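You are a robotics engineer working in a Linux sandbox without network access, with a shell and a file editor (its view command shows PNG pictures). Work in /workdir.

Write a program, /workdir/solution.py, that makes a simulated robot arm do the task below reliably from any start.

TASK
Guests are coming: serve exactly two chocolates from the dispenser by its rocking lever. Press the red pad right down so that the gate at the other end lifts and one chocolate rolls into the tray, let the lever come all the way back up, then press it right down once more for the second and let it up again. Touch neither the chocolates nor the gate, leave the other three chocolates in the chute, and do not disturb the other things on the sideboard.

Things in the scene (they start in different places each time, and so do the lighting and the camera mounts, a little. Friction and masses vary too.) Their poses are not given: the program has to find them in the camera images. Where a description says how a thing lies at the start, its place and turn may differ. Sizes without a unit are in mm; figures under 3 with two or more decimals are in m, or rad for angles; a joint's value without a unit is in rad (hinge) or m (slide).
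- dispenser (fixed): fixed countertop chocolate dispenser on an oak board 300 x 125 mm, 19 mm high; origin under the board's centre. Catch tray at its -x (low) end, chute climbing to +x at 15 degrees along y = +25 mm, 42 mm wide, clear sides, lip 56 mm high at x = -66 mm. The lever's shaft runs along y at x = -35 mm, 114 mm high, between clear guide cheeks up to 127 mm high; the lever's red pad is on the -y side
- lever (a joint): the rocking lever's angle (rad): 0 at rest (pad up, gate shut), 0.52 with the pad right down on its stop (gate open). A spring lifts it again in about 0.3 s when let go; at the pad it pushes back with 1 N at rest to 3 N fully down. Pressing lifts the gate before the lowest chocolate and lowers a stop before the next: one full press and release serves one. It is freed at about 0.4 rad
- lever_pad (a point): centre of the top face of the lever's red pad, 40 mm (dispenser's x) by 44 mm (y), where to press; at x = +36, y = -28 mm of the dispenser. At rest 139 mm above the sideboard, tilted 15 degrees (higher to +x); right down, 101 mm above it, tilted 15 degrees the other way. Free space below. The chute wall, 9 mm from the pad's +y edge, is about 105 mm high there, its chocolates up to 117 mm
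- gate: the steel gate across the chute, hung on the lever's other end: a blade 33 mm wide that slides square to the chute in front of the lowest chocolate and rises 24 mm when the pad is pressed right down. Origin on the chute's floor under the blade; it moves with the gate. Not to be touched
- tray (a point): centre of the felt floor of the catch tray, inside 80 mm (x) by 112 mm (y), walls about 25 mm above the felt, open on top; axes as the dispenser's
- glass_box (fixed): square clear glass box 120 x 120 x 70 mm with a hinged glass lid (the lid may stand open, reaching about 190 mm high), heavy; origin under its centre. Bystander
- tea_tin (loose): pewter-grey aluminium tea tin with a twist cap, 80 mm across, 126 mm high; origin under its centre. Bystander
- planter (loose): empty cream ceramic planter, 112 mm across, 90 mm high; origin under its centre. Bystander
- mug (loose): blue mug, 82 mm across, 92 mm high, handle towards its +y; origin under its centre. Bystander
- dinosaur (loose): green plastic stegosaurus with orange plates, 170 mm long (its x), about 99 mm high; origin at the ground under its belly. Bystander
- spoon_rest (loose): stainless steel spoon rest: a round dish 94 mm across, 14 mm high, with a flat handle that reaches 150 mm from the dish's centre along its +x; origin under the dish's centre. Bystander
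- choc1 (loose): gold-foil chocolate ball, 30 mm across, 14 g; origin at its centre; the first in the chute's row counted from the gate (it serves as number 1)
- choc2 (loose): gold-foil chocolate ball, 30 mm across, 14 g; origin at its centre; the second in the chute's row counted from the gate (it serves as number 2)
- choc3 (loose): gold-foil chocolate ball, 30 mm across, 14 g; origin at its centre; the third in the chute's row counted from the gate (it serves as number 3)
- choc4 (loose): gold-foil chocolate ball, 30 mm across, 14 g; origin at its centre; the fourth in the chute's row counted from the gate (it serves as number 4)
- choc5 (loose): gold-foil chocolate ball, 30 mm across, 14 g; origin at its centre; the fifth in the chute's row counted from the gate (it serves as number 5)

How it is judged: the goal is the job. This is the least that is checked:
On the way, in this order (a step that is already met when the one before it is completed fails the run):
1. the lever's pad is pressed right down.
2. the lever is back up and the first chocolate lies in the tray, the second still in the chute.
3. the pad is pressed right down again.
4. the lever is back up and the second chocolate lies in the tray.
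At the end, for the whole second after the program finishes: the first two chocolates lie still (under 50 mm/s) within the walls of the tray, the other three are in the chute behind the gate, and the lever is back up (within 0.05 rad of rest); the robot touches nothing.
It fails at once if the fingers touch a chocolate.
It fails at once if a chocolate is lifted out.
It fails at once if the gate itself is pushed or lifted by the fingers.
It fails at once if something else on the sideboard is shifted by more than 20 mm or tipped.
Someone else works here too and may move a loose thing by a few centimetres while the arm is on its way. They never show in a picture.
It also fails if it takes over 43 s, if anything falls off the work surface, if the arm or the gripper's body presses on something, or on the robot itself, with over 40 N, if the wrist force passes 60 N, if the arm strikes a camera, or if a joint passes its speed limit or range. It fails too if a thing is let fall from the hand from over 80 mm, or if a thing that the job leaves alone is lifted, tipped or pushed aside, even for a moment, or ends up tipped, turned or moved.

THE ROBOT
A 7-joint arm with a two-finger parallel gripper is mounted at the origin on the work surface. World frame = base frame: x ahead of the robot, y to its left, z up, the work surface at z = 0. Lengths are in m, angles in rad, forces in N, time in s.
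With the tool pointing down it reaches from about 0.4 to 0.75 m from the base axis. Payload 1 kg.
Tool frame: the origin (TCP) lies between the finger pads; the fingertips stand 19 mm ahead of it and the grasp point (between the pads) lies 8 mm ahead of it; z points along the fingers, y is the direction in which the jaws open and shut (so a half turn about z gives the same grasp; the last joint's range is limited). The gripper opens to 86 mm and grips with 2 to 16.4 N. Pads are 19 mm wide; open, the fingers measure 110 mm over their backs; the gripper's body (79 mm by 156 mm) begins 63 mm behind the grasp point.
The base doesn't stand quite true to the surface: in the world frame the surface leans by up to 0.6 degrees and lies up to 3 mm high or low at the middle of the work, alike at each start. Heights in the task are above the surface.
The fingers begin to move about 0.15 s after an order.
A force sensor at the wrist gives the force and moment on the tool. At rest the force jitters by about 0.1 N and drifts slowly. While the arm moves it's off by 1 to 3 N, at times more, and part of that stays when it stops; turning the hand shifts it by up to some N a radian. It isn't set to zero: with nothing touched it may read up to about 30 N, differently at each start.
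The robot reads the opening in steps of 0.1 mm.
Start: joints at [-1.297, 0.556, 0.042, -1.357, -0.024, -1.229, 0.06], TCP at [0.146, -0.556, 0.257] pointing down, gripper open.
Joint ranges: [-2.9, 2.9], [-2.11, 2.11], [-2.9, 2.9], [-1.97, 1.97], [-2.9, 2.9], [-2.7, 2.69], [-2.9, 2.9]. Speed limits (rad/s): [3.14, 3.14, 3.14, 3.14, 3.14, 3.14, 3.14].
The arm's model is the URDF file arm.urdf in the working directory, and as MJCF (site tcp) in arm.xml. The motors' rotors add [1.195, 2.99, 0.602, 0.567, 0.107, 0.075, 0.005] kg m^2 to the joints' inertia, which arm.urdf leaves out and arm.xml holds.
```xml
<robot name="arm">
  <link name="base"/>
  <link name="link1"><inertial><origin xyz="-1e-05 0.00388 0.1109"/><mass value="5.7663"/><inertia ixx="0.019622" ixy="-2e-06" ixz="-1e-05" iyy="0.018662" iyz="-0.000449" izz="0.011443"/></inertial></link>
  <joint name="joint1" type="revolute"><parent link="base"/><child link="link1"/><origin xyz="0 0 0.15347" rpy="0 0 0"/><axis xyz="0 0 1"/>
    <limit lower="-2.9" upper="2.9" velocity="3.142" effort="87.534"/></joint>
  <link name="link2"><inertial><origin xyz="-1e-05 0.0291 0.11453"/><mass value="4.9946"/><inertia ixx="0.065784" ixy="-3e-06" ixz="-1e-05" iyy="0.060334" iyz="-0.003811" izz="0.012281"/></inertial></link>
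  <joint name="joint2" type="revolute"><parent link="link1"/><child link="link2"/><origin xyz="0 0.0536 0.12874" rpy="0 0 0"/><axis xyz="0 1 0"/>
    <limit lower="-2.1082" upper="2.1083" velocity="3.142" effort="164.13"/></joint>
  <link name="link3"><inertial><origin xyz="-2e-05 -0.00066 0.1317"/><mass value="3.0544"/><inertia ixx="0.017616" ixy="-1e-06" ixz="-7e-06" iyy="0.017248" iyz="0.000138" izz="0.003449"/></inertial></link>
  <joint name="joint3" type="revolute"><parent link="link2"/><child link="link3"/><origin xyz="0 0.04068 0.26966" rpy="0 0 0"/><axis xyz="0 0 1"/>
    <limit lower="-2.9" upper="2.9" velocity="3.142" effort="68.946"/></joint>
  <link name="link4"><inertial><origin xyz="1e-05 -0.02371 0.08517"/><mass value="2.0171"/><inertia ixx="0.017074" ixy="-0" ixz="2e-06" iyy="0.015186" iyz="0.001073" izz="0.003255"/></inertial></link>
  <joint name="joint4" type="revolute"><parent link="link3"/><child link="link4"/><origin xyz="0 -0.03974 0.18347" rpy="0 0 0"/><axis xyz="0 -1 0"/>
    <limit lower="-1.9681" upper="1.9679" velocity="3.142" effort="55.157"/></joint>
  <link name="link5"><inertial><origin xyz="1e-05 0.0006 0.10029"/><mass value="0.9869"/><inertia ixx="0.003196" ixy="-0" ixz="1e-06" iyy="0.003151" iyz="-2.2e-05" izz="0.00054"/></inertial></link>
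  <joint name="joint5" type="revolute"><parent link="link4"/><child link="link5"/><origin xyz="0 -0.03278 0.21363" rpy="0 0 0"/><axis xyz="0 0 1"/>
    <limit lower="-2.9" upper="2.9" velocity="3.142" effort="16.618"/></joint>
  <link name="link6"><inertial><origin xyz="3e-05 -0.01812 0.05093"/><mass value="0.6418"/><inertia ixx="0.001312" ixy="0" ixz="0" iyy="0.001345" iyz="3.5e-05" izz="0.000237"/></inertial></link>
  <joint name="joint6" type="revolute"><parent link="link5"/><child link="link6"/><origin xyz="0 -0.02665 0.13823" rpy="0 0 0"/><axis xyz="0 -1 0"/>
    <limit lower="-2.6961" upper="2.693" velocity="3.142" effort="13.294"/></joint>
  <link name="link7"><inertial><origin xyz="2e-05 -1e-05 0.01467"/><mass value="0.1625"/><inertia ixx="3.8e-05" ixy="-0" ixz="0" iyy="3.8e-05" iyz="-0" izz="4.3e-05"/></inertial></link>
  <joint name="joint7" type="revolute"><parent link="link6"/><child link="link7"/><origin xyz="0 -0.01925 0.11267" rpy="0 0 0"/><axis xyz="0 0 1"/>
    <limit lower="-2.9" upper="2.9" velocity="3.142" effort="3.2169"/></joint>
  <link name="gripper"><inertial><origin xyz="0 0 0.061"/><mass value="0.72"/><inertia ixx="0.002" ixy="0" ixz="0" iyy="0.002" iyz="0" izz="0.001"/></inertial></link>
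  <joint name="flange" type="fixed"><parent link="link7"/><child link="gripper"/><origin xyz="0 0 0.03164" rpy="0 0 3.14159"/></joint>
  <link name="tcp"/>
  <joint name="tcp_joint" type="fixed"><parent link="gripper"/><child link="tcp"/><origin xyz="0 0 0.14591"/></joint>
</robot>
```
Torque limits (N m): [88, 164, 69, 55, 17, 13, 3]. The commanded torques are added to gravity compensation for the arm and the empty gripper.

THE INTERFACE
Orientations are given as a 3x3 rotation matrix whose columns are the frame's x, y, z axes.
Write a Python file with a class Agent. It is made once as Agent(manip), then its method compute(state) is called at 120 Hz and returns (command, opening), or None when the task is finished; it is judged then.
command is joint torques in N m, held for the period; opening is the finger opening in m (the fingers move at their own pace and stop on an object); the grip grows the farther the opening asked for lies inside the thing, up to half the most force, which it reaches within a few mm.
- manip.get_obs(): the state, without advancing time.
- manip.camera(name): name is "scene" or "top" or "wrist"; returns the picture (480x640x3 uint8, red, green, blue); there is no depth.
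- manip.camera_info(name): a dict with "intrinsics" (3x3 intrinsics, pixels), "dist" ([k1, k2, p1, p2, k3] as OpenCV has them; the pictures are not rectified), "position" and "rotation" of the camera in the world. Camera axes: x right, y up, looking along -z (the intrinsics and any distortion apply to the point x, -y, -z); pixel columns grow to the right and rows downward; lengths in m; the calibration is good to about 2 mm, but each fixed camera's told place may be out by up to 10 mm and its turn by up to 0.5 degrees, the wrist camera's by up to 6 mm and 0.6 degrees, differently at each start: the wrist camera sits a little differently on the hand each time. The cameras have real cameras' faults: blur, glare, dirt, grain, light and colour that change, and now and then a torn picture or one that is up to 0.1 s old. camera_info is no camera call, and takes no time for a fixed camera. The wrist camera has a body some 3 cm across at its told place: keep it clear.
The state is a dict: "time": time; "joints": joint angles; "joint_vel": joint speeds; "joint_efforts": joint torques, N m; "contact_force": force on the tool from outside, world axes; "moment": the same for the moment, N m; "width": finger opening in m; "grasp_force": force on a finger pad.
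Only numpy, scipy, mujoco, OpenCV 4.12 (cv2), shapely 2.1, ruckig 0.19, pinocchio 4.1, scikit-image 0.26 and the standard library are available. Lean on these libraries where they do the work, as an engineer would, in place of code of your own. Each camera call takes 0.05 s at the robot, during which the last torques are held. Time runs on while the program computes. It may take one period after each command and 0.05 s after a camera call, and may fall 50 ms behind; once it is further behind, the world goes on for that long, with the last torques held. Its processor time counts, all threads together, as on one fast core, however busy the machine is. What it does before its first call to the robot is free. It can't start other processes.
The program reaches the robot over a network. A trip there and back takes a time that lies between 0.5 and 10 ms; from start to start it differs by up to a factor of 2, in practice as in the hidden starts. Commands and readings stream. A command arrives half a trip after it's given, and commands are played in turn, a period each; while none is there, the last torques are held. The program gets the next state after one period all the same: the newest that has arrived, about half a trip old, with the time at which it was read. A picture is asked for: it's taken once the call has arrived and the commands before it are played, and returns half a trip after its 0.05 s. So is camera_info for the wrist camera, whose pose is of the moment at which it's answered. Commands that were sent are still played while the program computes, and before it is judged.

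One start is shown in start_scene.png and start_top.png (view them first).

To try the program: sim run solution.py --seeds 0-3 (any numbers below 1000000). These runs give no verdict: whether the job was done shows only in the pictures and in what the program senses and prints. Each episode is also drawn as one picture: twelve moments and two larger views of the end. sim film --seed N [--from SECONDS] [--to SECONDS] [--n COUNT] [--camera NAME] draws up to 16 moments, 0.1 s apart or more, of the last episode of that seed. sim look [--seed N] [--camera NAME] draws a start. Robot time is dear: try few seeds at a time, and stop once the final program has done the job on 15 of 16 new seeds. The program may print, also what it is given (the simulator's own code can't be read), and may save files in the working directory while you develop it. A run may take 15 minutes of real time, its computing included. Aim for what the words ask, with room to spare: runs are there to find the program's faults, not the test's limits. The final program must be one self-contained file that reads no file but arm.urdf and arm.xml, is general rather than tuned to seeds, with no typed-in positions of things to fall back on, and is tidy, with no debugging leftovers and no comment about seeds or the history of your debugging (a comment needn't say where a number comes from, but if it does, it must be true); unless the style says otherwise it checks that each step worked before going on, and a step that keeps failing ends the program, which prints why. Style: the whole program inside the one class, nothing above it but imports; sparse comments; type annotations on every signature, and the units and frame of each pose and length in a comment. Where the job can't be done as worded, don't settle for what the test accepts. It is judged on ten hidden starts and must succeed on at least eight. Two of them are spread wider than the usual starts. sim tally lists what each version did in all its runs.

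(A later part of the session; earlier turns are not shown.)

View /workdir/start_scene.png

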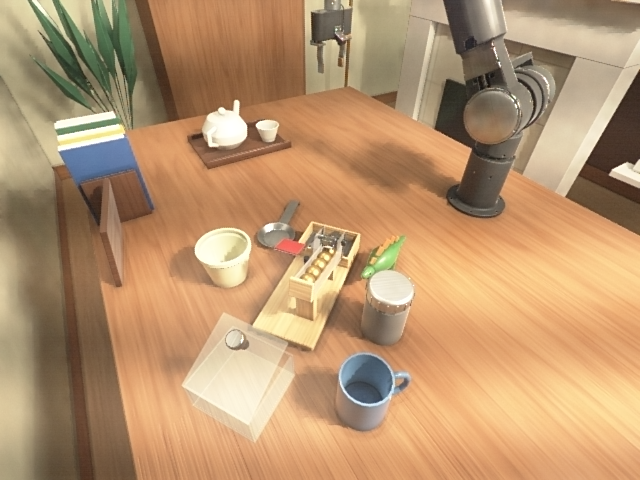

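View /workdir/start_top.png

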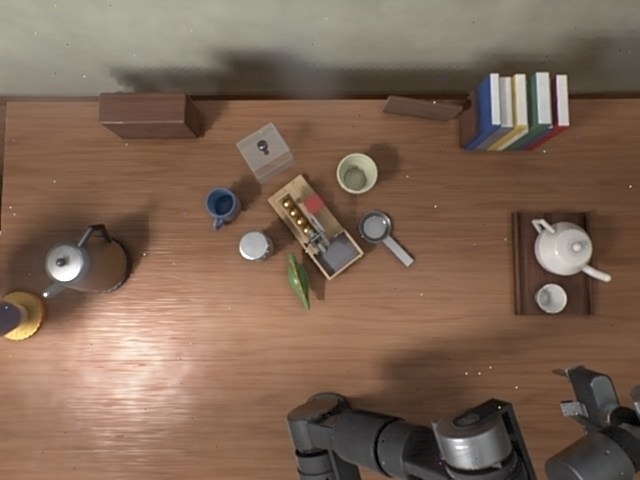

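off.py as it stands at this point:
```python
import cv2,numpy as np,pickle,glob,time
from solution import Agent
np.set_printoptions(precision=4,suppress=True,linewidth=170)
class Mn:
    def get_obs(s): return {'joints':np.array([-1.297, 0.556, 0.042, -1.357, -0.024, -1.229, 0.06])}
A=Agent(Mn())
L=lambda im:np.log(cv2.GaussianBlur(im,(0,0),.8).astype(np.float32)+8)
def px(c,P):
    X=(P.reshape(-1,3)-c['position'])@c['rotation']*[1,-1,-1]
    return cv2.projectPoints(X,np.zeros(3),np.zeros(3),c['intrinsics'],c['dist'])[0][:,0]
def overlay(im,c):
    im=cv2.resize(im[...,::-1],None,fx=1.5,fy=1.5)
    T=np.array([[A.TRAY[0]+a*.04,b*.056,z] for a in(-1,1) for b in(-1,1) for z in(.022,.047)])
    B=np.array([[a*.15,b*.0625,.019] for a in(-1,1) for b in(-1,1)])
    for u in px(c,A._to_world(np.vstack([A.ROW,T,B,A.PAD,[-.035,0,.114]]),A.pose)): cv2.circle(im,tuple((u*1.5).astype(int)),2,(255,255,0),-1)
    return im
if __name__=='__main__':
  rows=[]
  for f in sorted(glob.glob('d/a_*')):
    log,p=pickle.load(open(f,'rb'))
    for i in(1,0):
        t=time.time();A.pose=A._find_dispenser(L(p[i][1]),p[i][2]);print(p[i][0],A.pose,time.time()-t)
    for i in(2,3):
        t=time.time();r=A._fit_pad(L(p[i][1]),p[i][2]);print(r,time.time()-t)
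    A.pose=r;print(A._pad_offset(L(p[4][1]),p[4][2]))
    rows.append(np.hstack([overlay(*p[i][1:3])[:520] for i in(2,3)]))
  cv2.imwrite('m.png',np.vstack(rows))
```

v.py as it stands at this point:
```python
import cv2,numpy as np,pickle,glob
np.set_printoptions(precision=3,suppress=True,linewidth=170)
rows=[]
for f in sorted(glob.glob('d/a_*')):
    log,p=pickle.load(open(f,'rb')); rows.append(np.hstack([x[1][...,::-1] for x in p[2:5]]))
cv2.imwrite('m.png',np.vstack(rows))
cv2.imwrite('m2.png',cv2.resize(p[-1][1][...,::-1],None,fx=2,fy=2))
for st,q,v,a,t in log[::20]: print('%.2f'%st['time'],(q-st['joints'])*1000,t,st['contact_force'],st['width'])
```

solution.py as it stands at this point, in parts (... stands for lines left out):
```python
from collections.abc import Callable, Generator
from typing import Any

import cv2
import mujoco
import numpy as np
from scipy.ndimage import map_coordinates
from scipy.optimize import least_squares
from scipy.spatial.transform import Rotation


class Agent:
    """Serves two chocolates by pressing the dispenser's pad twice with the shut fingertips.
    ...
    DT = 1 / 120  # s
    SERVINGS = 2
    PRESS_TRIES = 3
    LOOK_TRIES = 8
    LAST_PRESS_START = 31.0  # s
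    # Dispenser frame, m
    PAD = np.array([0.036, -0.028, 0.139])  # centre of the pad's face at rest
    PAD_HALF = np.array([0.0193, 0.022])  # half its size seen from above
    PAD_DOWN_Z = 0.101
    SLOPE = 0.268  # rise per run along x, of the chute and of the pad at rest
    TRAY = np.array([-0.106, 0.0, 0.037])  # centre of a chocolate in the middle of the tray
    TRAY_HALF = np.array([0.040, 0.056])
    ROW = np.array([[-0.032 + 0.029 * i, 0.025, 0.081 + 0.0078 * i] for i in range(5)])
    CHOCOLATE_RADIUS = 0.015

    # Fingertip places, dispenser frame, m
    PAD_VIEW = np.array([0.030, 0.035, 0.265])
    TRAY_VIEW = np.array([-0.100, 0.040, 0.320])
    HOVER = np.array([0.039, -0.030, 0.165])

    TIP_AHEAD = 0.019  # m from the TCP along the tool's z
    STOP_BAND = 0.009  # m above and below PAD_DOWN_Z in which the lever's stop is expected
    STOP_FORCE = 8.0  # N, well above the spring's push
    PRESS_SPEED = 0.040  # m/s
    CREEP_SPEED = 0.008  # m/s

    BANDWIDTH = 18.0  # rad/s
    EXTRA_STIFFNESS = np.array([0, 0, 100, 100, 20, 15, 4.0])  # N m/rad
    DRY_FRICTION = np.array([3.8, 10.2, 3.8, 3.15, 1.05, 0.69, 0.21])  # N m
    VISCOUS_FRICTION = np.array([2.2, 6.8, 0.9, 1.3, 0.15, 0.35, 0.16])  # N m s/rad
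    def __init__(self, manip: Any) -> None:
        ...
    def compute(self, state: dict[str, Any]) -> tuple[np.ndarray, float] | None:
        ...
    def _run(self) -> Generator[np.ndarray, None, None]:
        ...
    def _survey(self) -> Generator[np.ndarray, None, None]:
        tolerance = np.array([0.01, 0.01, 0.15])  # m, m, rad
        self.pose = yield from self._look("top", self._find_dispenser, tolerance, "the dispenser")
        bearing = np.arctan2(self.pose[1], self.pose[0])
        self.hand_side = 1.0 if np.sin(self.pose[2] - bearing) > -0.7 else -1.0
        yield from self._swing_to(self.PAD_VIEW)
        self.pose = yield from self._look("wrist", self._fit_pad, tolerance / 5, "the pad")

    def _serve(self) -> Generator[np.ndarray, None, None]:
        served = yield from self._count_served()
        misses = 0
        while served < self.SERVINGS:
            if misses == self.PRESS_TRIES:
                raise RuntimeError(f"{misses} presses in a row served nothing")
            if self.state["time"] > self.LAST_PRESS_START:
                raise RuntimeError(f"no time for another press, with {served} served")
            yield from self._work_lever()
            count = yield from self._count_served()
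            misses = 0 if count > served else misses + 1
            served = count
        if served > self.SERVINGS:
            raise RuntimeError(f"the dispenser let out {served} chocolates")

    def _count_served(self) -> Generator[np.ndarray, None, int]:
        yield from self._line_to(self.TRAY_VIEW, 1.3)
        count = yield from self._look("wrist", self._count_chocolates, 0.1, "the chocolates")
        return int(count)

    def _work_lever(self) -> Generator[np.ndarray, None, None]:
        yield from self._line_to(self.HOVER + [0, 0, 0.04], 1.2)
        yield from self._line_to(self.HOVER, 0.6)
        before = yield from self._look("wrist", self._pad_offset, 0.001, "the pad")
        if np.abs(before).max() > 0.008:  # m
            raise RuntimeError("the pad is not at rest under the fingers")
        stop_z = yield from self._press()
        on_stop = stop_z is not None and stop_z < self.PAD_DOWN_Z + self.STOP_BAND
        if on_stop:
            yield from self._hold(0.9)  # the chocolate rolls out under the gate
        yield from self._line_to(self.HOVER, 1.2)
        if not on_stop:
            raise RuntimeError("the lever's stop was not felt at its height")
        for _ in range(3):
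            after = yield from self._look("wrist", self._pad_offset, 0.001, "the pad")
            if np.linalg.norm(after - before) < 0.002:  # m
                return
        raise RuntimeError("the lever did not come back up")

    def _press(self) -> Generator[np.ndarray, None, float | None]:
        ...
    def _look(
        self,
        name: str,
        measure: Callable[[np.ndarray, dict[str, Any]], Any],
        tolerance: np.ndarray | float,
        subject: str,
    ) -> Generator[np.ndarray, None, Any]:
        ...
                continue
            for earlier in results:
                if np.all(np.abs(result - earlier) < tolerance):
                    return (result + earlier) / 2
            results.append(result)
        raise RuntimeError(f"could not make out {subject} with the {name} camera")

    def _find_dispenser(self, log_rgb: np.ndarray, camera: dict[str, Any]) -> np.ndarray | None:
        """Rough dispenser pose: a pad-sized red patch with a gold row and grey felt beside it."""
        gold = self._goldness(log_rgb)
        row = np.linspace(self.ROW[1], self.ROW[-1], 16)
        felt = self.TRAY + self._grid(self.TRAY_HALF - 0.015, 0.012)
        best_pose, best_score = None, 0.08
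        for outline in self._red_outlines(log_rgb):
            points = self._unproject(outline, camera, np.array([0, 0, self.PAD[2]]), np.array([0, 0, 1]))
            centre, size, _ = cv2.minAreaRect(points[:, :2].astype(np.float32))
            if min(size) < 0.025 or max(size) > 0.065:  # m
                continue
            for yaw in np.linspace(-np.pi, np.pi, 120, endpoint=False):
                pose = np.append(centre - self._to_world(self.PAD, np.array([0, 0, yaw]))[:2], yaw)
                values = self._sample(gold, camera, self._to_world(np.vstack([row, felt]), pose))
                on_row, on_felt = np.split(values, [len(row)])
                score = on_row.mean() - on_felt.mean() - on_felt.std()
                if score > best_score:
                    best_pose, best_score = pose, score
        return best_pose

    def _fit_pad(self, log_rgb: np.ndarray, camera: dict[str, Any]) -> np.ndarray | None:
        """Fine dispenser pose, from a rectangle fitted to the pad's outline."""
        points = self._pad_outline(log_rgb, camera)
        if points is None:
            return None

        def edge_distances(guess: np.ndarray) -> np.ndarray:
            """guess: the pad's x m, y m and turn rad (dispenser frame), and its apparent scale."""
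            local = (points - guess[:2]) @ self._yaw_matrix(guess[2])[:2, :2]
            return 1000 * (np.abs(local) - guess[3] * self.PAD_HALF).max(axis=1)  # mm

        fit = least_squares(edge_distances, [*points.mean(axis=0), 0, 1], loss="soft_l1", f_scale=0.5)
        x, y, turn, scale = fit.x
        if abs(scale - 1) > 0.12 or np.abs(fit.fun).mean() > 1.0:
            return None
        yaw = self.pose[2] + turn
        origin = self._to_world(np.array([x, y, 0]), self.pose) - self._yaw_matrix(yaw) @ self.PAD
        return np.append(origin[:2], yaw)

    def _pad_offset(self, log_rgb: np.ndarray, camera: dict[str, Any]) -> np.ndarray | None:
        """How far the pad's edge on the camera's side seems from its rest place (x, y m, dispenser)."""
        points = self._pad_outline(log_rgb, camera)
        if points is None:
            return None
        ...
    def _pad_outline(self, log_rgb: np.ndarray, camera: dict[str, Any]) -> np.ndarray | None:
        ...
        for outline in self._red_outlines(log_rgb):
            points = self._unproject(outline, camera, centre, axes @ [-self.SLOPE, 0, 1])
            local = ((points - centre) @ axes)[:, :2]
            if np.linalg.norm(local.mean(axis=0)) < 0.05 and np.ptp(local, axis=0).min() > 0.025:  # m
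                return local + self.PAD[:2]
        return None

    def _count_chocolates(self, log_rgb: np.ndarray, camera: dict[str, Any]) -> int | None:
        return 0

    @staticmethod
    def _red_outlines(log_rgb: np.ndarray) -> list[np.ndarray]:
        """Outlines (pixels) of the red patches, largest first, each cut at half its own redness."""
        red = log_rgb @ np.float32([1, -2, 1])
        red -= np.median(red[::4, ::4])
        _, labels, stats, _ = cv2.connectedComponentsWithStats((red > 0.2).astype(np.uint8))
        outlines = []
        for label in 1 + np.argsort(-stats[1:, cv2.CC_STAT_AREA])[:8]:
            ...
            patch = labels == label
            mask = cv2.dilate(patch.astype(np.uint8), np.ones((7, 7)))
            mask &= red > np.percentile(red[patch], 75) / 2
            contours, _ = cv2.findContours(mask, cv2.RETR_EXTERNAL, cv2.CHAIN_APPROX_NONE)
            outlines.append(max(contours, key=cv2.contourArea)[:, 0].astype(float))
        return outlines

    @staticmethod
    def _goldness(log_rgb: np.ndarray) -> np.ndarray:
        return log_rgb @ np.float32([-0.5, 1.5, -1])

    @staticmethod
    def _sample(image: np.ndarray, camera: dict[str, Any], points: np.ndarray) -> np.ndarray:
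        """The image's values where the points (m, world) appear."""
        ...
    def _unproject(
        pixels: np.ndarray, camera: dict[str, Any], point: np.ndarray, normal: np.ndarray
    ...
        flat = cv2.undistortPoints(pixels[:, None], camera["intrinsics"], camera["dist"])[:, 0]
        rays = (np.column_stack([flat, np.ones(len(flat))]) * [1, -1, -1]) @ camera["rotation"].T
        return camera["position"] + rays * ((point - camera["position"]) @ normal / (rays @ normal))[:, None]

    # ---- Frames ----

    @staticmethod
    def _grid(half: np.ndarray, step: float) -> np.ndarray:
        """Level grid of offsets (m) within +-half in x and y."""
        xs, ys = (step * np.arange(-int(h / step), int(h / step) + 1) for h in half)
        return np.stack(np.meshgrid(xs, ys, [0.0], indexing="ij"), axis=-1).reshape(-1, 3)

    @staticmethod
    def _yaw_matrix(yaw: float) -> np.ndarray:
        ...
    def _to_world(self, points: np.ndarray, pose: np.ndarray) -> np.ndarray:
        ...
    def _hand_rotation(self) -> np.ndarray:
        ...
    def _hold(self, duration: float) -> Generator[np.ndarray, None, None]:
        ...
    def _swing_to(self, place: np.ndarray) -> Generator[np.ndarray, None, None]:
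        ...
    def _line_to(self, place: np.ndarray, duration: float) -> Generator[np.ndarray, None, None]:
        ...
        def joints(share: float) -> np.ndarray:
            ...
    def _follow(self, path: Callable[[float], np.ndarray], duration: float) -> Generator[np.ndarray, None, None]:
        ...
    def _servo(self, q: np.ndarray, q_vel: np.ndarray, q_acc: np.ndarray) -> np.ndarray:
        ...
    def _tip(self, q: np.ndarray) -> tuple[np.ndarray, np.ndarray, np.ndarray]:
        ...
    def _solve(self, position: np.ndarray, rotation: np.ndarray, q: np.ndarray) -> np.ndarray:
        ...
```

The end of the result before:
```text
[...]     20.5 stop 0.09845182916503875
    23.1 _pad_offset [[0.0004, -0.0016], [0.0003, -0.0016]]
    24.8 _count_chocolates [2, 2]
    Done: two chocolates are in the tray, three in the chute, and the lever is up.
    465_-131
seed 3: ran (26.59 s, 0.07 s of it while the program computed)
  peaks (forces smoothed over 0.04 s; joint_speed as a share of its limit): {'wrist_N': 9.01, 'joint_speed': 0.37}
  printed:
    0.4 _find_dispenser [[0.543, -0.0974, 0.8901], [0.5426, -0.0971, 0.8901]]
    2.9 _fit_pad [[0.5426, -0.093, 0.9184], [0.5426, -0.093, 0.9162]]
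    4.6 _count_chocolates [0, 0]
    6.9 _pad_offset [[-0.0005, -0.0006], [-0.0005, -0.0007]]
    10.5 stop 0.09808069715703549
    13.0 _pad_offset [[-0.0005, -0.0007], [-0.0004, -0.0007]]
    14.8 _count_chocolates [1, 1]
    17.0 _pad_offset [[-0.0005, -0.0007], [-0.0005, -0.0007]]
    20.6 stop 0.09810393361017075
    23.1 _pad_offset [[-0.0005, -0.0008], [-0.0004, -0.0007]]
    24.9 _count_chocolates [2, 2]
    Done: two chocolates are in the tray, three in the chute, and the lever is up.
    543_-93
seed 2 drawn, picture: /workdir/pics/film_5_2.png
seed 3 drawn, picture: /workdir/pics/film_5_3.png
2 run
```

```bash
cd /workdir; cat > v.py <<'E'
from off import *
rows=[]
for f in sorted(glob.glob('d/b_*')):
    log,p,A.pose=pickle.load(open(f,'rb'));P=[x for x in p if x[0]=='_count_chocolates'][::2]
    rows.append(np.hstack([overlay(x[1],x[2])[60:400,:620] for x in P]))
    rows.append(np.hstack([overlay(cv2.cvtColor(np.clip(A._goldness(L(x[1]))*300+50,0,255).astype(np.uint8),8),x[2])[60:400,:620] for x in P]))
cv2.imwrite('m.png',np.vstack(rows))
R=A._yaw_matrix(A.pose[2]);o=np.r_[A.pose[:2],0]
for st,q in log[::16]:
    if 6.7<st['time']<13: print('%.2f'%st['time'],((A._tip(st['joints'])[0]-o)@R*1e3).round(1),((A._tip(q)[0]-o)@R*1e3).round(1),(st['contact_force']@R).round(1))
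E
python3 v.py; sim film --seed 3 --from 7 --to 13 --n 12
```

View /workdir/m.png

View /workdir/pics/film_5_3.png

```text
6.73 [ 39.8 -29.7 166. ] [ 39. -30. 165.] [ 4.1 -5.1  0.8]
6.97 [ 39.8 -29.6 165.9] [ 39. -30. 165.] [ 3.9 -4.9  0.5]
7.11 [ 39.7 -29.6 165.6] [ 39.  -30.  164.4] [ 4.  -5.2  1. ]
7.24 [ 39.7 -29.3 161. ] [ 39.  -30.  160.5] [ 4.2 -5.7  0.1]
7.38 [ 39.8 -29.3 155.7] [ 39.  -30.  155.2] [ 3.6 -5.   0.6]
7.51 [ 39.4 -29.6 150.4] [ 39.  -30.  149.8] [ 4.1 -5.8  0. ]
7.64 [ 39.2 -29.7 145.1] [ 39.  -30.  144.5] [ 3.6 -5.1  0.6]
7.78 [ 39.3 -29.7 139.8] [ 39.  -30.  139.2] [ 2.8 -5.3  0.2]
7.91 [ 40.3 -29.8 135. ] [ 39.  -30.  133.8] [ 4.3 -4.4  2.6]
8.04 [ 40.5 -30.1 129.7] [ 39.  -30.  128.5] [ 4.7 -4.7  2.5]
8.18 [ 41.2 -30.1 124.5] [ 39.  -30.  123.2] [ 5.  -5.2  2.1]
8.31 [ 41.3 -30.3 119.2] [ 39.  -30.  117.8] [ 5.2 -4.6  3. ]
8.44 [ 41.7 -30.3 114.1] [ 39.  -30.  112.6] [ 5.7 -4.8  3.3]
8.57 [ 41.8 -30.2 111.5] [ 39.  -30.  110.1] [ 5.7 -4.8  2.8]
8.71 [ 41.8 -30.3 110.7] [ 39. -30. 109.] [ 5.9 -4.7  2.9]
8.84 [ 41.8 -30.2 109.5] [ 39.  -30.  107.9] [ 5.6 -4.2  3. ]
8.97 [ 41.8 -30.2 108.5] [ 39.  -30.  106.9] [ 5.8 -5.   3.2]
9.11 [ 41.7 -30.2 107.4] [ 39.  -30.  105.8] [ 5.8 -4.7  3.1]
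9.24 [ 41.7 -30.2 106.3] [ 39.  -30.  104.7] [ 5.3 -4.5  3.4]
9.38 [ 41.6 -30.2 105.3] [ 39.  -30.  103.7] [ 5.1 -4.2  3.4]
9.51 [ 41.5 -30.2 104.2] [ 39.  -30.  102.6] [ 5.1 -5.1  3.6]
9.64 [ 41.4 -30.2 103.2] [ 39.  -30.  101.5] [ 5.1 -4.5  3.6]
9.78 [ 41.3 -30.2 102.1] [ 39.  -30.  100.5] [ 4.8 -4.8  3.9]
9.91 [ 41.2 -30.1 101.1] [ 39.  -30.   99.4] [ 4.6 -5.1  4.1]
10.04 [ 41.  -30.2 100. ] [ 39.  -30.   98.3] [ 5.2 -4.5  3.7]
10.18 [ 40.8 -30.2  99. ] [ 39.  -30.   97.3] [ 4.9 -4.5  3.9]
10.31 [ 40.8 -30.2  98.4] [ 39.  -30.   96.2] [ 4.2 -4.4  5.6]
10.44 [ 40.7 -30.2  98.1] [ 39.  -30.   95.1] [ 4.4 -3.9  8.2]
10.57 [ 40.7 -30.2  98.1] [ 39.  -30.   94.9] [ 4.7 -3.8  9. ]
10.71 [ 40.7 -30.2  98.1] [ 39.  -30.   94.9] [ 4.7 -3.9  9.3]
10.84 [ 40.7 -30.2  98.1] [ 39.  -30.   94.9] [ 4.8 -3.9  8.9]
10.97 [ 40.7 -30.2  98.1] [ 39.  -30.   94.9] [ 4.6 -4.   9.1]
11.11 [ 40.7 -30.2  98.1] [ 39.  -30.   94.9] [ 4.6 -3.9  9.1]
11.24 [ 40.7 -30.2  98.1] [ 39.  -30.   94.9] [ 4.7 -3.9  9.1]
11.38 [ 40.7 -30.2  98.1] [ 39.  -30.   94.9] [ 4.7 -3.8  9.1]
11.51 [ 40.7 -30.2  98.1] [ 39.  -30.   95.8] [ 4.7 -3.9  8.9]
11.64 [ 41.  -30.2 100.3] [ 39.  -30.  100.4] [ 5.1 -5.3  2.4]
11.78 [ 41.6 -30.4 109.9] [ 39.  -30.  109.9] [ 5.  -4.5  1.7]
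11.91 [ 39.9 -30.6 123. ] [ 39.  -30.  123.1] [ 4.5 -6.1  1.5]
12.04 [ 38.2 -30.3 137.3] [ 39.  -30.  137.7] [ 3.1 -5.3  0.3]
12.18 [ 38.9 -30.2 150.3] [ 39.  -30.  150.8] [ 3.8 -5.2  1.2]
12.31 [ 38.3 -30.6 159.5] [ 39. -30. 160.] [ 3.6 -4.6  0.9]
12.44 [ 38.3 -30.6 163.8] [ 39.  -30.  164.3] [ 3.6 -5.3  0.4]
12.57 [ 38.3 -30.4 164.1] [ 39. -30. 165.] [ 4.  -5.   0.1]
12.71 [ 38.2 -30.6 164.2] [ 39. -30. 165.] [ 3.8 -5.1  0.2]
12.90 [ 38.3 -30.5 164.2] [ 39. -30. 165.] [ 3.9 -5.   0.2]
picture: /workdir/pics/part_0_3.png
```

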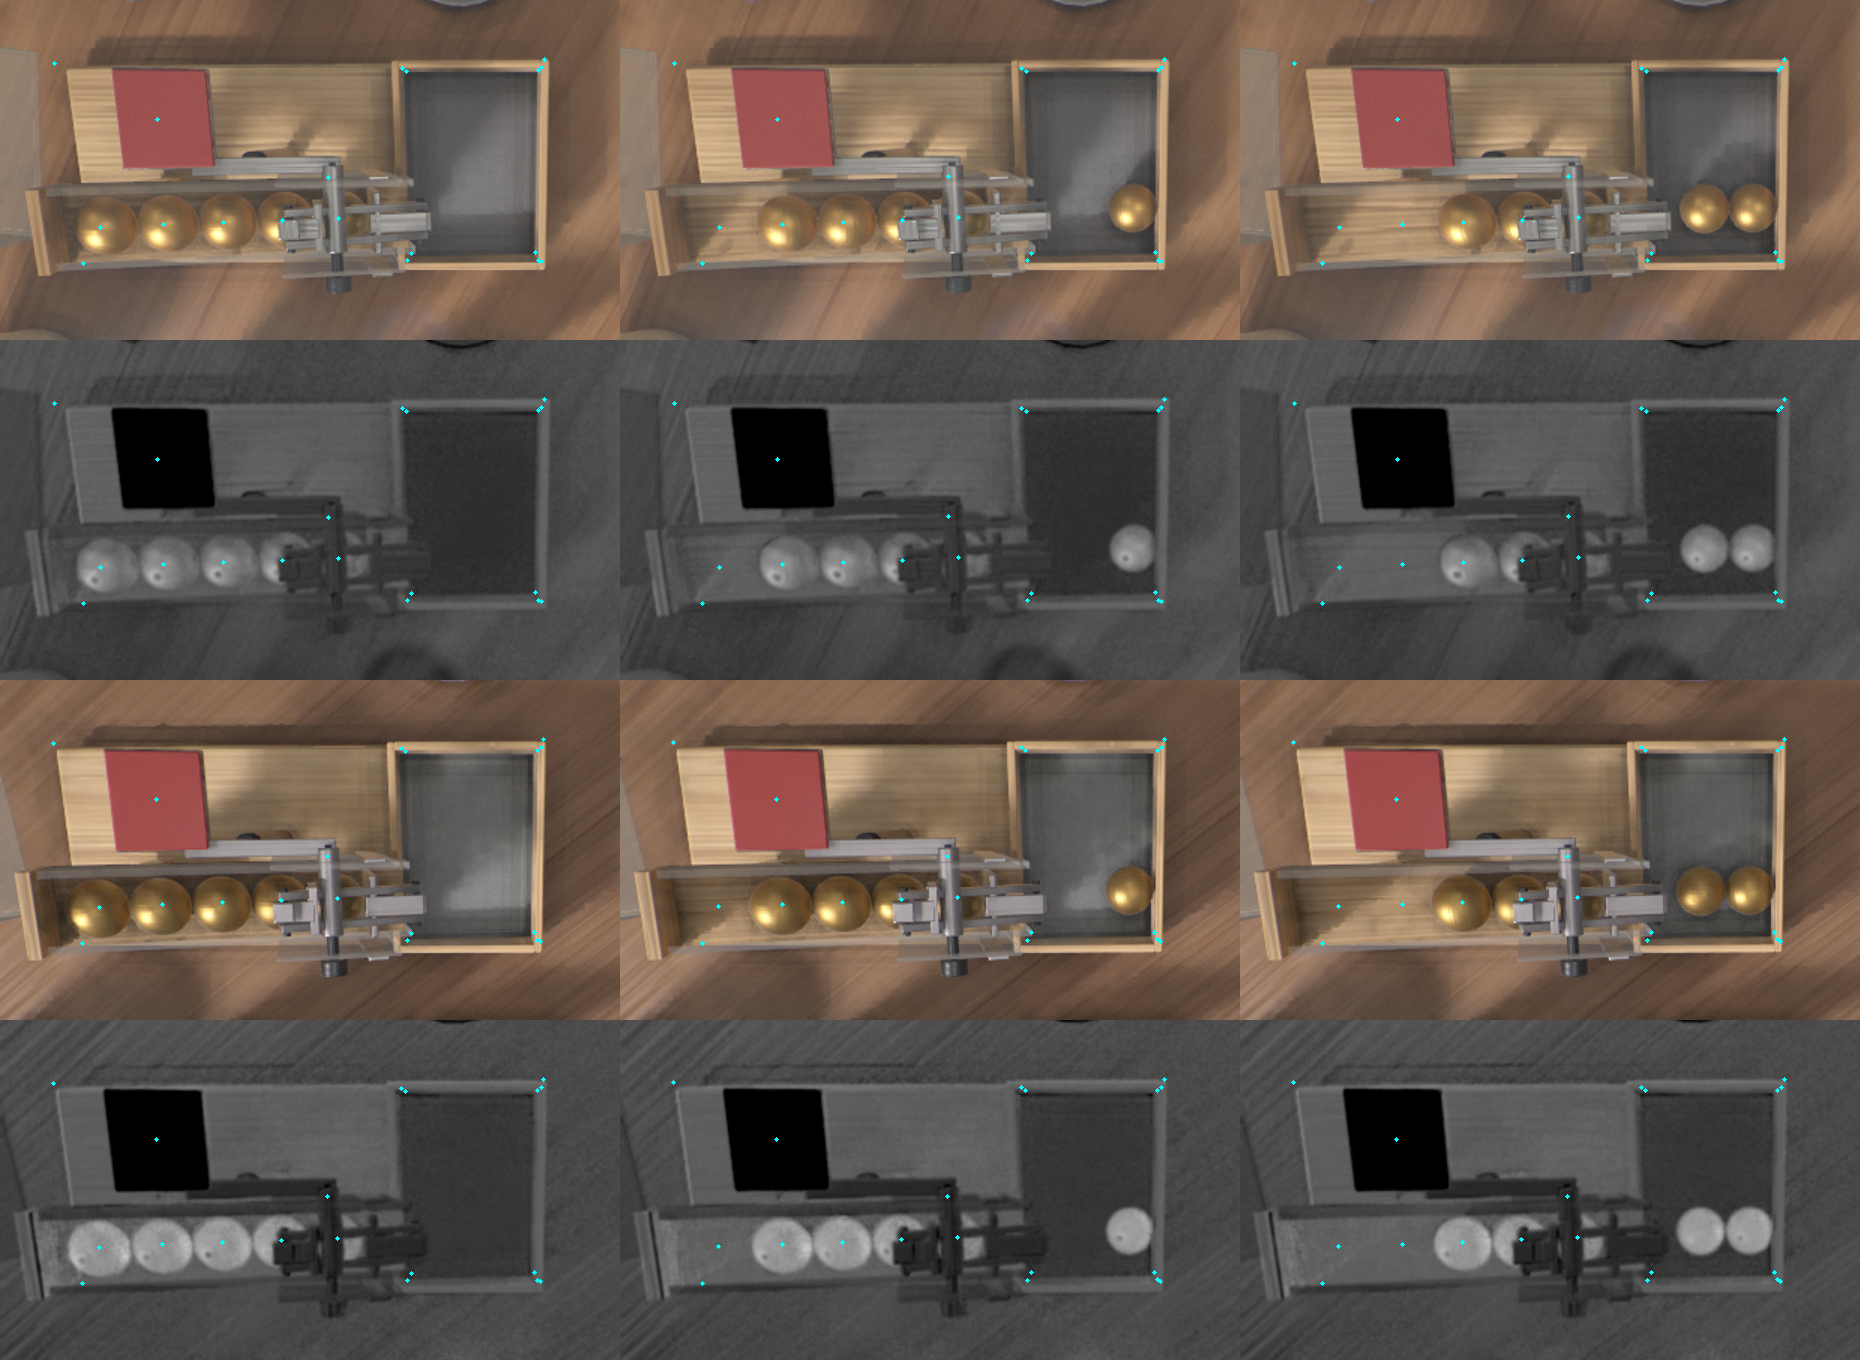

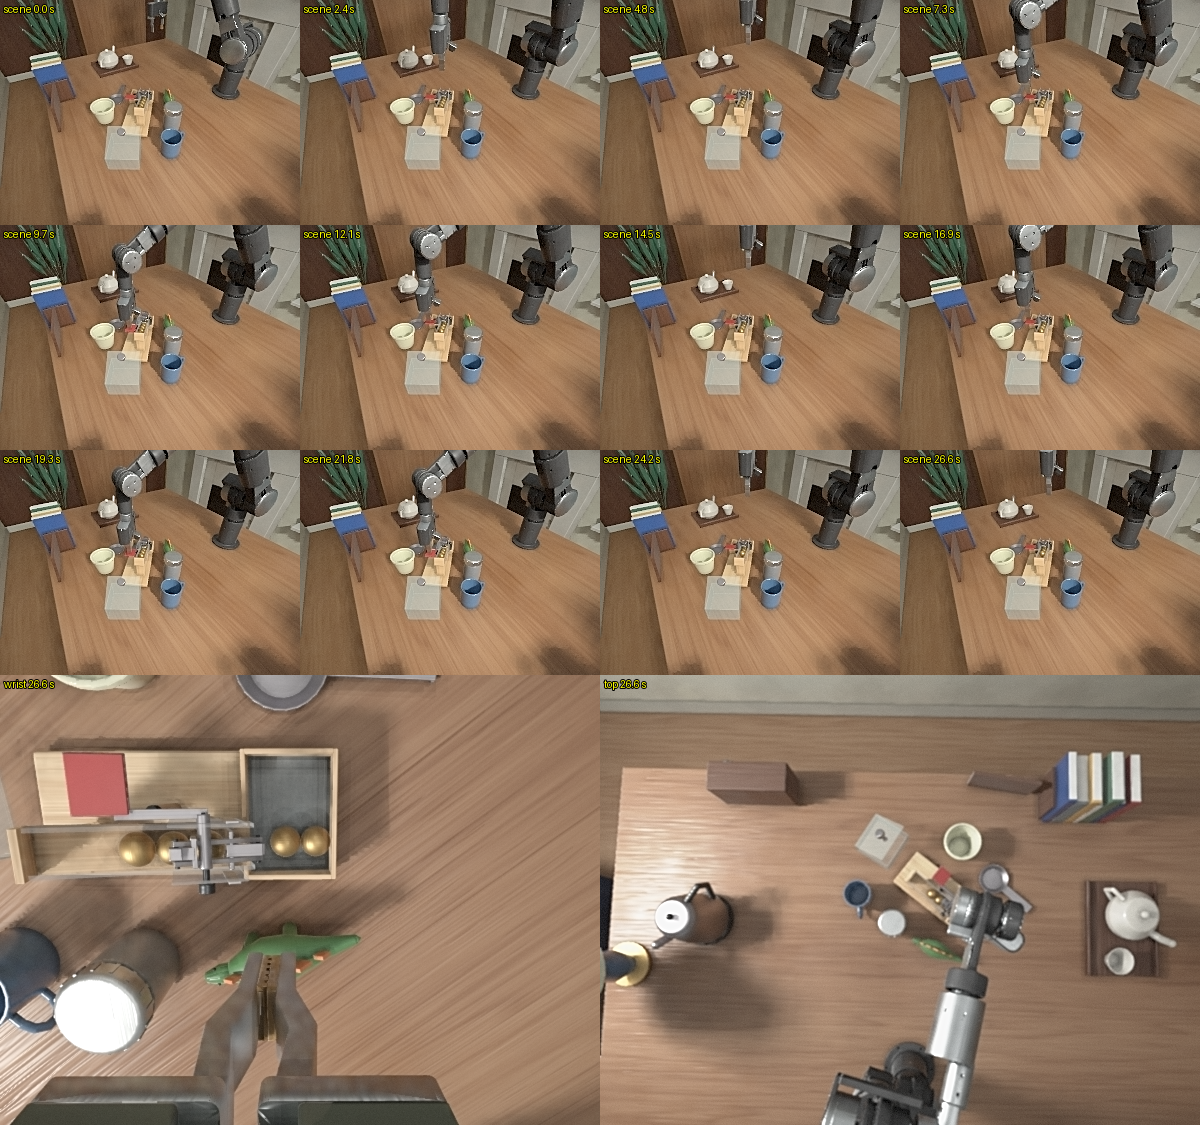

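```bash
cd /workdir; python3 - <<'E'
s=open('solution.py').read()
a=s.index("    def _serve(");b=s.index("    def _work_lever")
s=s[:a]+'''    def _serve(self) -> Generator[np.ndarray, None, None]:
        served = gone = misses = 0
        while served < self.SERVINGS:
            if misses == self.PRESS_TRIES:
                raise RuntimeError(f"{misses} presses in a row served nothing")
            if self.state["time"] > self.LAST_PRESS_START:
                raise RuntimeError(f"no time for another press, with {served} served")
            yield from self._work_lever()
            in_tray, gone = yield from self._inspect_tray()
            if in_tray == served + 1:
                served, misses = in_tray, 0
            elif in_tray == gone == served:
                misses += 1
            else:
                raise RuntimeError(f"expected {served + 1} served, saw {in_tray} in the tray, {gone} gone")
        if gone != served:
            raise RuntimeError(f"{served} are in the tray, but {gone} seem gone from the chute")

    def _inspect_tray(self) -> Generator[np.ndarray, None, np.ndarray]:
        # A view too near the robot's base is moved outwards.
        view = self._to_world(self.TRAY_VIEW, self.pose) * [1, 1, 0]
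        outwards = view * max(0.0, self.MIN_VIEW_RADIUS / np.linalg.norm(view) - 1)
        yield from self._line_to(self.TRAY_VIEW + outwards @ self._yaw_matrix(self.pose[2]), 1.3)
        counts = yield from self._look("wrist", self._count_chocolates, 0.1, "the chocolates")
        return counts.astype(int)

'''+s[b:]
s=s.replace('''-> int | None:
        return 0
''','''-> np.ndarray | None:
        """How many chocolates lie in the tray, and how many of the row's top three places are empty."""
        goldness = self._goldness(log_rgb)

        def around(centres: np.ndarray, half: np.ndarray | list[float]) -> np.ndarray:
            """Samples 2 mm apart within +-half of the centres (m, dispenser frame)."""
            points = centres[..., None, :] + self._grid(half, 0.002)
            return self._sample(goldness, camera, self._to_world(points, self.pose))

        tray = around(self.TRAY, self.TRAY_HALF - 0.001)
        places = np.median(around(self.ROW[2:], [0.009, 0.009]), axis=1)
        felt, oak = np.median(tray), np.median(around(self.BARE_BOARD, [0.015, 0.009]))
        gold = max(places.max(), np.percentile(tray, 96))
        if gold - oak < 0.04:
            return None
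        gold_area = np.count_nonzero(tray > felt + 0.6 * (gold - felt)) * 0.002**2  # m^2
        in_tray = round(gold_area / (np.pi * self.CHOCOLATE_RADIUS**2))
        return np.array([in_tray, np.count_nonzero(places < (oak + gold) / 2)])
''')
s=s.replace("def _grid(half: np.ndarray,","def _grid(half: np.ndarray | list[float],")
s=s.replace("for i in range(5)])\n","for i in range(5)])  # chocolates\n    BARE_BOARD = np.array([-0.020, -0.040, 0.019])\n")
s=s.replace("    STOP_BAND =","    MIN_VIEW_RADIUS = 0.34  # m from the base axis\n    STOP_BAND =")
s=s.replace('''        self.pose = yield from self._look("wrist", self._fit_pad, tolerance / 5, "the pad")
''','''        try:
            self.pose = yield from self._look("wrist", self._fit_pad, tolerance / 5, "the pad")
        except RuntimeError:  # glare on the pad goes away from another angle
            yield from self._line_to(self.SECOND_PAD_VIEW, 1.0)
            self.pose = yield from self._look("wrist", self._fit_pad, tolerance / 5, "the pad")
''')
s=s.replace("    TRAY_VIEW =","    SECOND_PAD_VIEW = np.array([-0.040, 0.000, 0.280])\n    TRAY_VIEW =")
open('solution.py','w').write(s)
E
cat > marg.py <<'E'
from off import *
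import sys,os
def spy(fn,*a):
    out={}
    def pr(fr,ev,arg):
        if ev=='return' and fr.f_code.co_name==fn.__name__: out.update(fr.f_locals)
    sys.setprofile(pr);r=fn(*a);sys.setprofile(None);return r,out
T=[]
for f in sorted(glob.glob('d/b_*'),key=os.path.getmtime):
    log,p,pose=pickle.load(open(f,'rb'));print(f)
    for n,im,c,A.pose,k,t in p[::2]:
        r,o=spy(getattr(A,n),L(im),c)
        if n=='_count_chocolates': print('  ',k,r,'area %.2f contrast %.2f'%(o['gold_area']/np.pi/.015**2,o['gold']-o['oak']),((o['places']-o['oak'])/(o['gold']-o['oak'])).round(2))
        if n=='_fit_pad' and 'fit' in o: print('   fit scale %.3f res %.2f'%(o['scale'],abs(o['fit'].fun).mean()))
        if n=='_find_dispenser': print('   score %.2f'%o['best_score'])
E
python3 marg.py; sim film --seed 2 --from 7.5 --to 12.5 --n 6 --camera wrist; ls pics/part*
```

```text
d/b_543_-93.pkl
   score 0.34
   fit scale 0.981 res 0.16
   0 [0 0] area 0.00 contrast 0.19 [1.   0.97 0.95]
   1 [1 1] area 0.85 contrast 0.20 [0.98 0.94 0.04]
   2 [2 2] area 1.74 contrast 0.21 [0.87 0.03 0.04]
d/b_465_-131.pkl
   score 0.44
   fit scale 0.979 res 0.14
   0 [0 0] area 0.00 contrast 0.14 [0.95 1.   1.  ]
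   1 [1 1] area 0.75 contrast 0.14 [0.89 1.   0.03]
   2 [1 2] area 1.48 contrast 0.16 [0.86 0.08 0.05]
picture: /workdir/pics/part_1_2.png
pics/part_0_3.png
pics/part_1_2.png
```

```bash
cd /workdir; python3 - <<'E'
s=open('solution.py').read()
a=s.index("        goldness = self._goldness(log_rgb)\n");b=s.index("    @staticmethod\n    def _red_outlines")
s=s[:a]+'''        goldness, step = self._goldness(log_rgb), 0.002  # m between samples

        def patch(centre: np.ndarray, half: np.ndarray | list[float]) -> np.ndarray:
            """Plan view of the goldness within +-half of centre (m, dispenser frame)."""
            return self._sample(goldness, camera, self._to_world(centre + self._grid(half, step), self.pose))

        tray = patch(self.TRAY, self.TRAY_HALF + step)
        places = np.array([np.median(patch(place, [0.008, 0.008])) for place in self.ROW[2:]])
        felt, oak = np.median(tray), np.median(patch(self.BARE_BOARD, [0.014, 0.008]))
        gold = max(places.max(), np.percentile(tray, 96))
        if gold - oak < 0.04:
            return None
        depth = step * distance_transform_edt(binary_fill_holes(np.pad(tray > (felt + gold) / 2, 1)))
        radii = []  # m
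        while depth.max() > self.CHOCOLATE_RADIUS / 2:
            _, radius, _, centre = cv2.minMaxLoc(depth)
            radii.append(radius)
            cv2.circle(depth, centre, round(1.6 * self.CHOCOLATE_RADIUS / step), 0, cv2.FILLED)
        return np.array([len(radii), np.count_nonzero(places < (oak + gold) / 2)])

'''+s[b:]
s=s.replace("import map_coordinates","import binary_fill_holes, distance_transform_edt, map_coordinates")
s=s.replace('''np.arange(-int(h / step), int(h / step) + 1) for h in half)
        return np.stack(np.meshgrid(xs, ys, [0.0], indexing="ij"), axis=-1).reshape(-1, 3)''','''np.arange(-round(h / step), round(h / step) + 1) for h in half)
        return np.dstack(np.meshgrid(xs, ys, [0.0]))''')
s=s.replace("self._grid(self.TRAY_HALF - 0.015, 0.012)","self._grid(self.TRAY_HALF - 0.015, 0.012).reshape(-1, 3)")
open('solution.py','w').write(s)
s=open('marg.py').read()
s=s.replace("'area %.2f contrast %.2f'%(o['gold_area']/np.pi/.015**2,o['gold']-o['oak'])","np.array(o['radii']),'rest %.4f contrast %.2f'%(o['depth'].max(),o['gold']-o['oak'])")
open('marg.py','w').write(s)
E
python3 marg.py
```

View /workdir/pics/part_1_2.png

```text
d/b_543_-93.pkl
   score 0.34
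   fit scale 0.981 res 0.16
   0 [0 0] [] rest 0.0020 contrast 0.19 [1.   0.97 0.95]
   1 [1 1] [0.0134] rest 0.0020 contrast 0.19 [1.   0.96 0.04]
   2 [2 2] [0.0134 0.0134] rest 0.0000 contrast 0.21 [0.87 0.03 0.04]
d/b_465_-131.pkl
   score 0.44
   fit scale 0.979 res 0.14
   0 [0 0] [] rest 0.0020 contrast 0.14 [0.95 1.   1.  ]
   1 [1 1] [0.0126] rest 0.0020 contrast 0.14 [0.89 1.   0.03]
   2 [2 2] [0.014  0.0122] rest 0.0020 contrast 0.15 [0.93 0.08 0.06]
```

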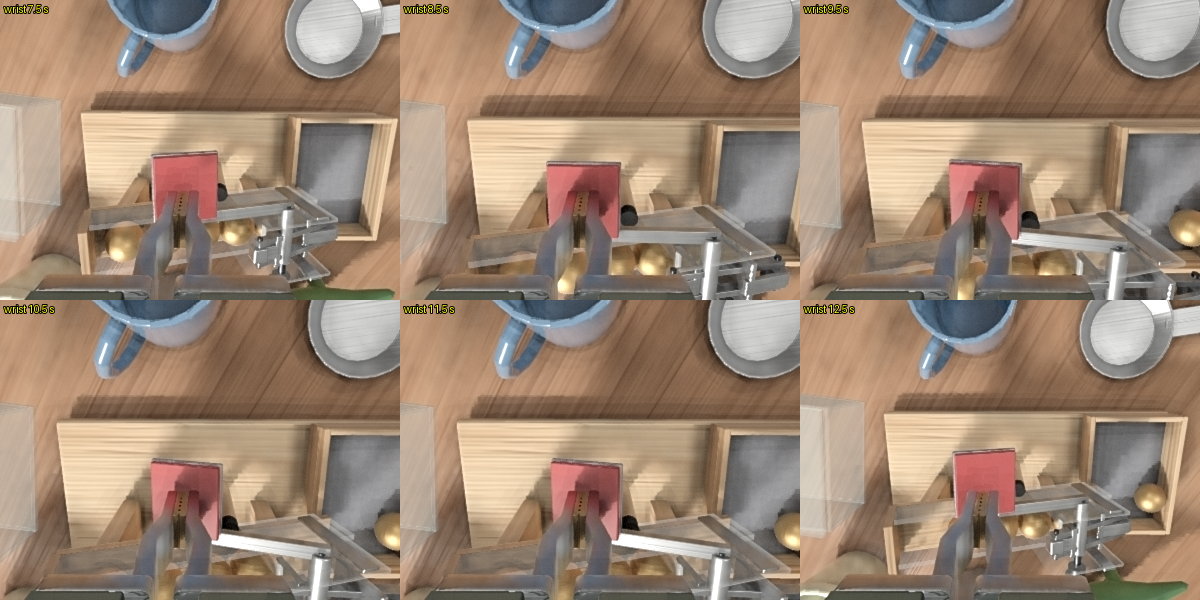

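```bash
cd /workdir; python3 - <<'E'
s=open('solution.py').read()
s=s.replace("        depth = step * distance_transform_edt(binary_fill_holes(np.pad(tray > (felt + gold) / 2, 1)))\n","        mask = binary_closing(np.pad(tray > (felt + gold) / 2, 3), iterations=2)  # fills highlights\n        depth = step * distance_transform_edt(mask)\n").replace("binary_fill_holes","binary_closing")
s=s.replace("[0.039, -0.030, 0.165]","[0.038, -0.030, 0.165]")
open('solution.py','w').write(s)
E
cat solution.py wrap.txt > dev2.py; sim run dev2.py --seeds 11,13,18,26; python3 marg.py
```

```text
seed 11: ran (24.57 s, 0.07 s of it while the program computed)
  peaks (forces smoothed over 0.04 s; joint_speed as a share of its limit): {'wrist_N': 9.14, 'joint_speed': 0.36}
  printed:
    0.4 _find_dispenser [[0.5125, -0.101, 0.4712], [0.5124, -0.1009, 0.4712]]
    2.9 _fit_pad [[0.5174, -0.0982, 0.4713], [0.5174, -0.0983, 0.4725]]
    5.1 _pad_offset [[0.0009, -0.0017], [0.001, -0.0017]]
    8.6 stop 0.09890820696239039
    11.1 _pad_offset [[0.001, -0.0019], [0.001, -0.0018]]
    12.9 _count_chocolates [[1, 1], [1, 1]]
    15.1 _pad_offset [[0.001, -0.0018], [0.001, -0.0018]]
    18.6 stop 0.09906501214424263
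    21.1 _pad_offset [[0.001, -0.0019], [0.001, -0.0019]]
    22.8 _count_chocolates [[2, 2], [2, 2]]
    Done: two chocolates are in the tray, three in the chute, and the lever is up.
    517_-98
seed 13: ran (24.6 s, 0.07 s of it while the program computed)
  peaks (forces smoothed over 0.04 s; joint_speed as a share of its limit): {'wrist_N': 9.07, 'joint_speed': 0.4}
  printed:
    0.4 _find_dispenser [[0.5157, 0.0882, 0.6807], [0.5157, 0.0882, 0.6807]]
    3.2 _fit_pad [[0.5058, 0.0779, 0.6652], [0.5059, 0.0779, 0.6633]]
    5.5 _pad_offset [[0.0004, 0.0005], [0.0004, 0.0005]]
    8.8 stop 0.10013219198410415
    11.3 _pad_offset [[0.0005, 0.0004], [0.0005, 0.0005]]
    13.0 _count_chocolates [[1, 1], [1, 1]]
    15.3 _pad_offset [[0.0004, 0.0005], [0.0004, 0.0005]]
    18.6 stop 0.10025499553534603
    21.1 _pad_offset [[0.0005, 0.0004], [0.0005, 0.0004]]
    22.9 _count_chocolates [[2, 2], [2, 2]]
    Done: two chocolates are in the tray, three in the chute, and the lever is up.
    506_78
seed 18: ran (24.57 s)
  peaks (forces smoothed over 0.04 s; joint_speed as a share of its limit): {'wrist_N': 8.64, 'joint_speed': 0.38}
  printed:
    0.4 _find_dispenser [[0.513, -0.071, 0.4712], [0.5131, -0.0705, 0.4712]]
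    2.9 _fit_pad [[0.5095, -0.0759, 0.5126], [0.5095, -0.0759, 0.5114]]
    5.1 _pad_offset [[0.0, -0.0002], [0.0001, -0.0001]]
    8.6 stop 0.09844032451511586
    11.1 _pad_offset [[0.0001, -0.0003], [0.0001, -0.0002]]
    12.9 _count_chocolates [[1, 1], [1, 1]]
    15.2 _pad_offset [[-0.0, -0.0002], [0.0, -0.0002]]
    18.6 stop 0.09861079693846074
    21.2 _pad_offset [[0.0001, -0.0003], [0.0002, -0.0002]]
    22.9 _count_chocolates [[2, 2], [2, 2]]
    Done: two chocolates are in the tray, three in the chute, and the lever is up.
    510_-76
seed 26: ran (24.86 s)
  peaks (forces smoothed over 0.04 s; joint_speed as a share of its limit): {'wrist_N': 9.32, 'joint_speed': 0.4}
  printed:
    0.4 _find_dispenser [[0.4797, 0.0496, 0.9425], [0.4797, 0.0496, 0.9425]]
    3.2 _fit_pad [[0.4887, 0.0466, 1.013], [0.4887, 0.0465, 1.0125]]
    5.4 _pad_offset [[-0.0003, -0.0009], [-0.0002, -0.0009]]
    8.9 stop 0.09881480654543065
    11.4 _pad_offset [[-0.0002, -0.0009], [-0.0002, -0.001]]
    13.2 _count_chocolates [[1, 1], [1, 1]]
    15.5 _pad_offset [[-0.0003, -0.0009], [-0.0003, -0.0009]]
    18.9 stop 0.09905820057184209
    21.4 _pad_offset [[-0.0002, -0.001], [-0.0002, -0.001]]
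    23.2 _count_chocolates [[2, 2], [2, 2]]
    Done: two chocolates are in the tray, three in the chute, and the lever is up.
    489_47
seed 11 drawn, picture: /workdir/pics/film_9_11.png
seed 13 drawn, picture: /workdir/pics/film_9_13.png
seed 18 drawn, picture: /workdir/pics/film_9_18.png
seed 26 drawn, picture: /workdir/pics/film_9_26.png
4 run
d/b_543_-93.pkl
   score 0.34
   fit scale 0.981 res 0.16
   0 [0 0] [] rest 0.0020 contrast 0.19 [1.   0.97 0.95]
   1 [1 1] [0.0134] rest 0.0020 contrast 0.19 [1.   0.96 0.04]
   2 [2 2] [0.0134 0.0134] rest 0.0000 contrast 0.21 [0.87 0.03 0.04]
d/b_465_-131.pkl
   score 0.44
   fit scale 0.979 res 0.14
   0 [0 0] [] rest 0.0028 contrast 0.14 [0.95 1.   1.  ]
   1 [1 1] [0.0134] rest 0.0028 contrast 0.14 [0.89 1.   0.03]
   2 [2 2] [0.014  0.0134] rest 0.0028 contrast 0.15 [0.93 0.08 0.06]
d/b_506_78.pkl
   score 0.16
   fit scale 1.001 res 0.11
   1 [1 1] [0.014] rest 0.0020 contrast 0.22 [1. 1. 0.]
   2 [2 2] [0.014 0.014] rest 0.0020 contrast 0.23 [ 0.99  0.04 -0.  ]
d/b_517_-98.pkl
   score 0.19
   fit scale 0.961 res 0.10
   1 [1 1] [0.012] rest 0.0000 contrast 0.22 [1.   0.99 0.06]
   2 [2 2] [0.014  0.0126] rest 0.0000 contrast 0.22 [1.   0.04 0.05]
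d/b_489_47.pkl
   score 0.33
   fit scale 0.974 res 0.14
   1 [1 1] [0.0128] rest 0.0040 contrast 0.07 [ 0.82  1.   -0.74]
   2 [2 2] [0.0126 0.0122] rest 0.0040 contrast 0.07 [ 1.   -0.29 -0.79]
d/b_510_-76.pkl
   score 0.37
   fit scale 0.993 res 0.15
   1 [1 1] [0.014] rest 0.0028 contrast 0.12 [ 1.    0.91 -0.07]
   2 [2 2] [0.014  0.0134] rest 0.0028 contrast 0.15 [ 0.91  0.17 -0.05]
```

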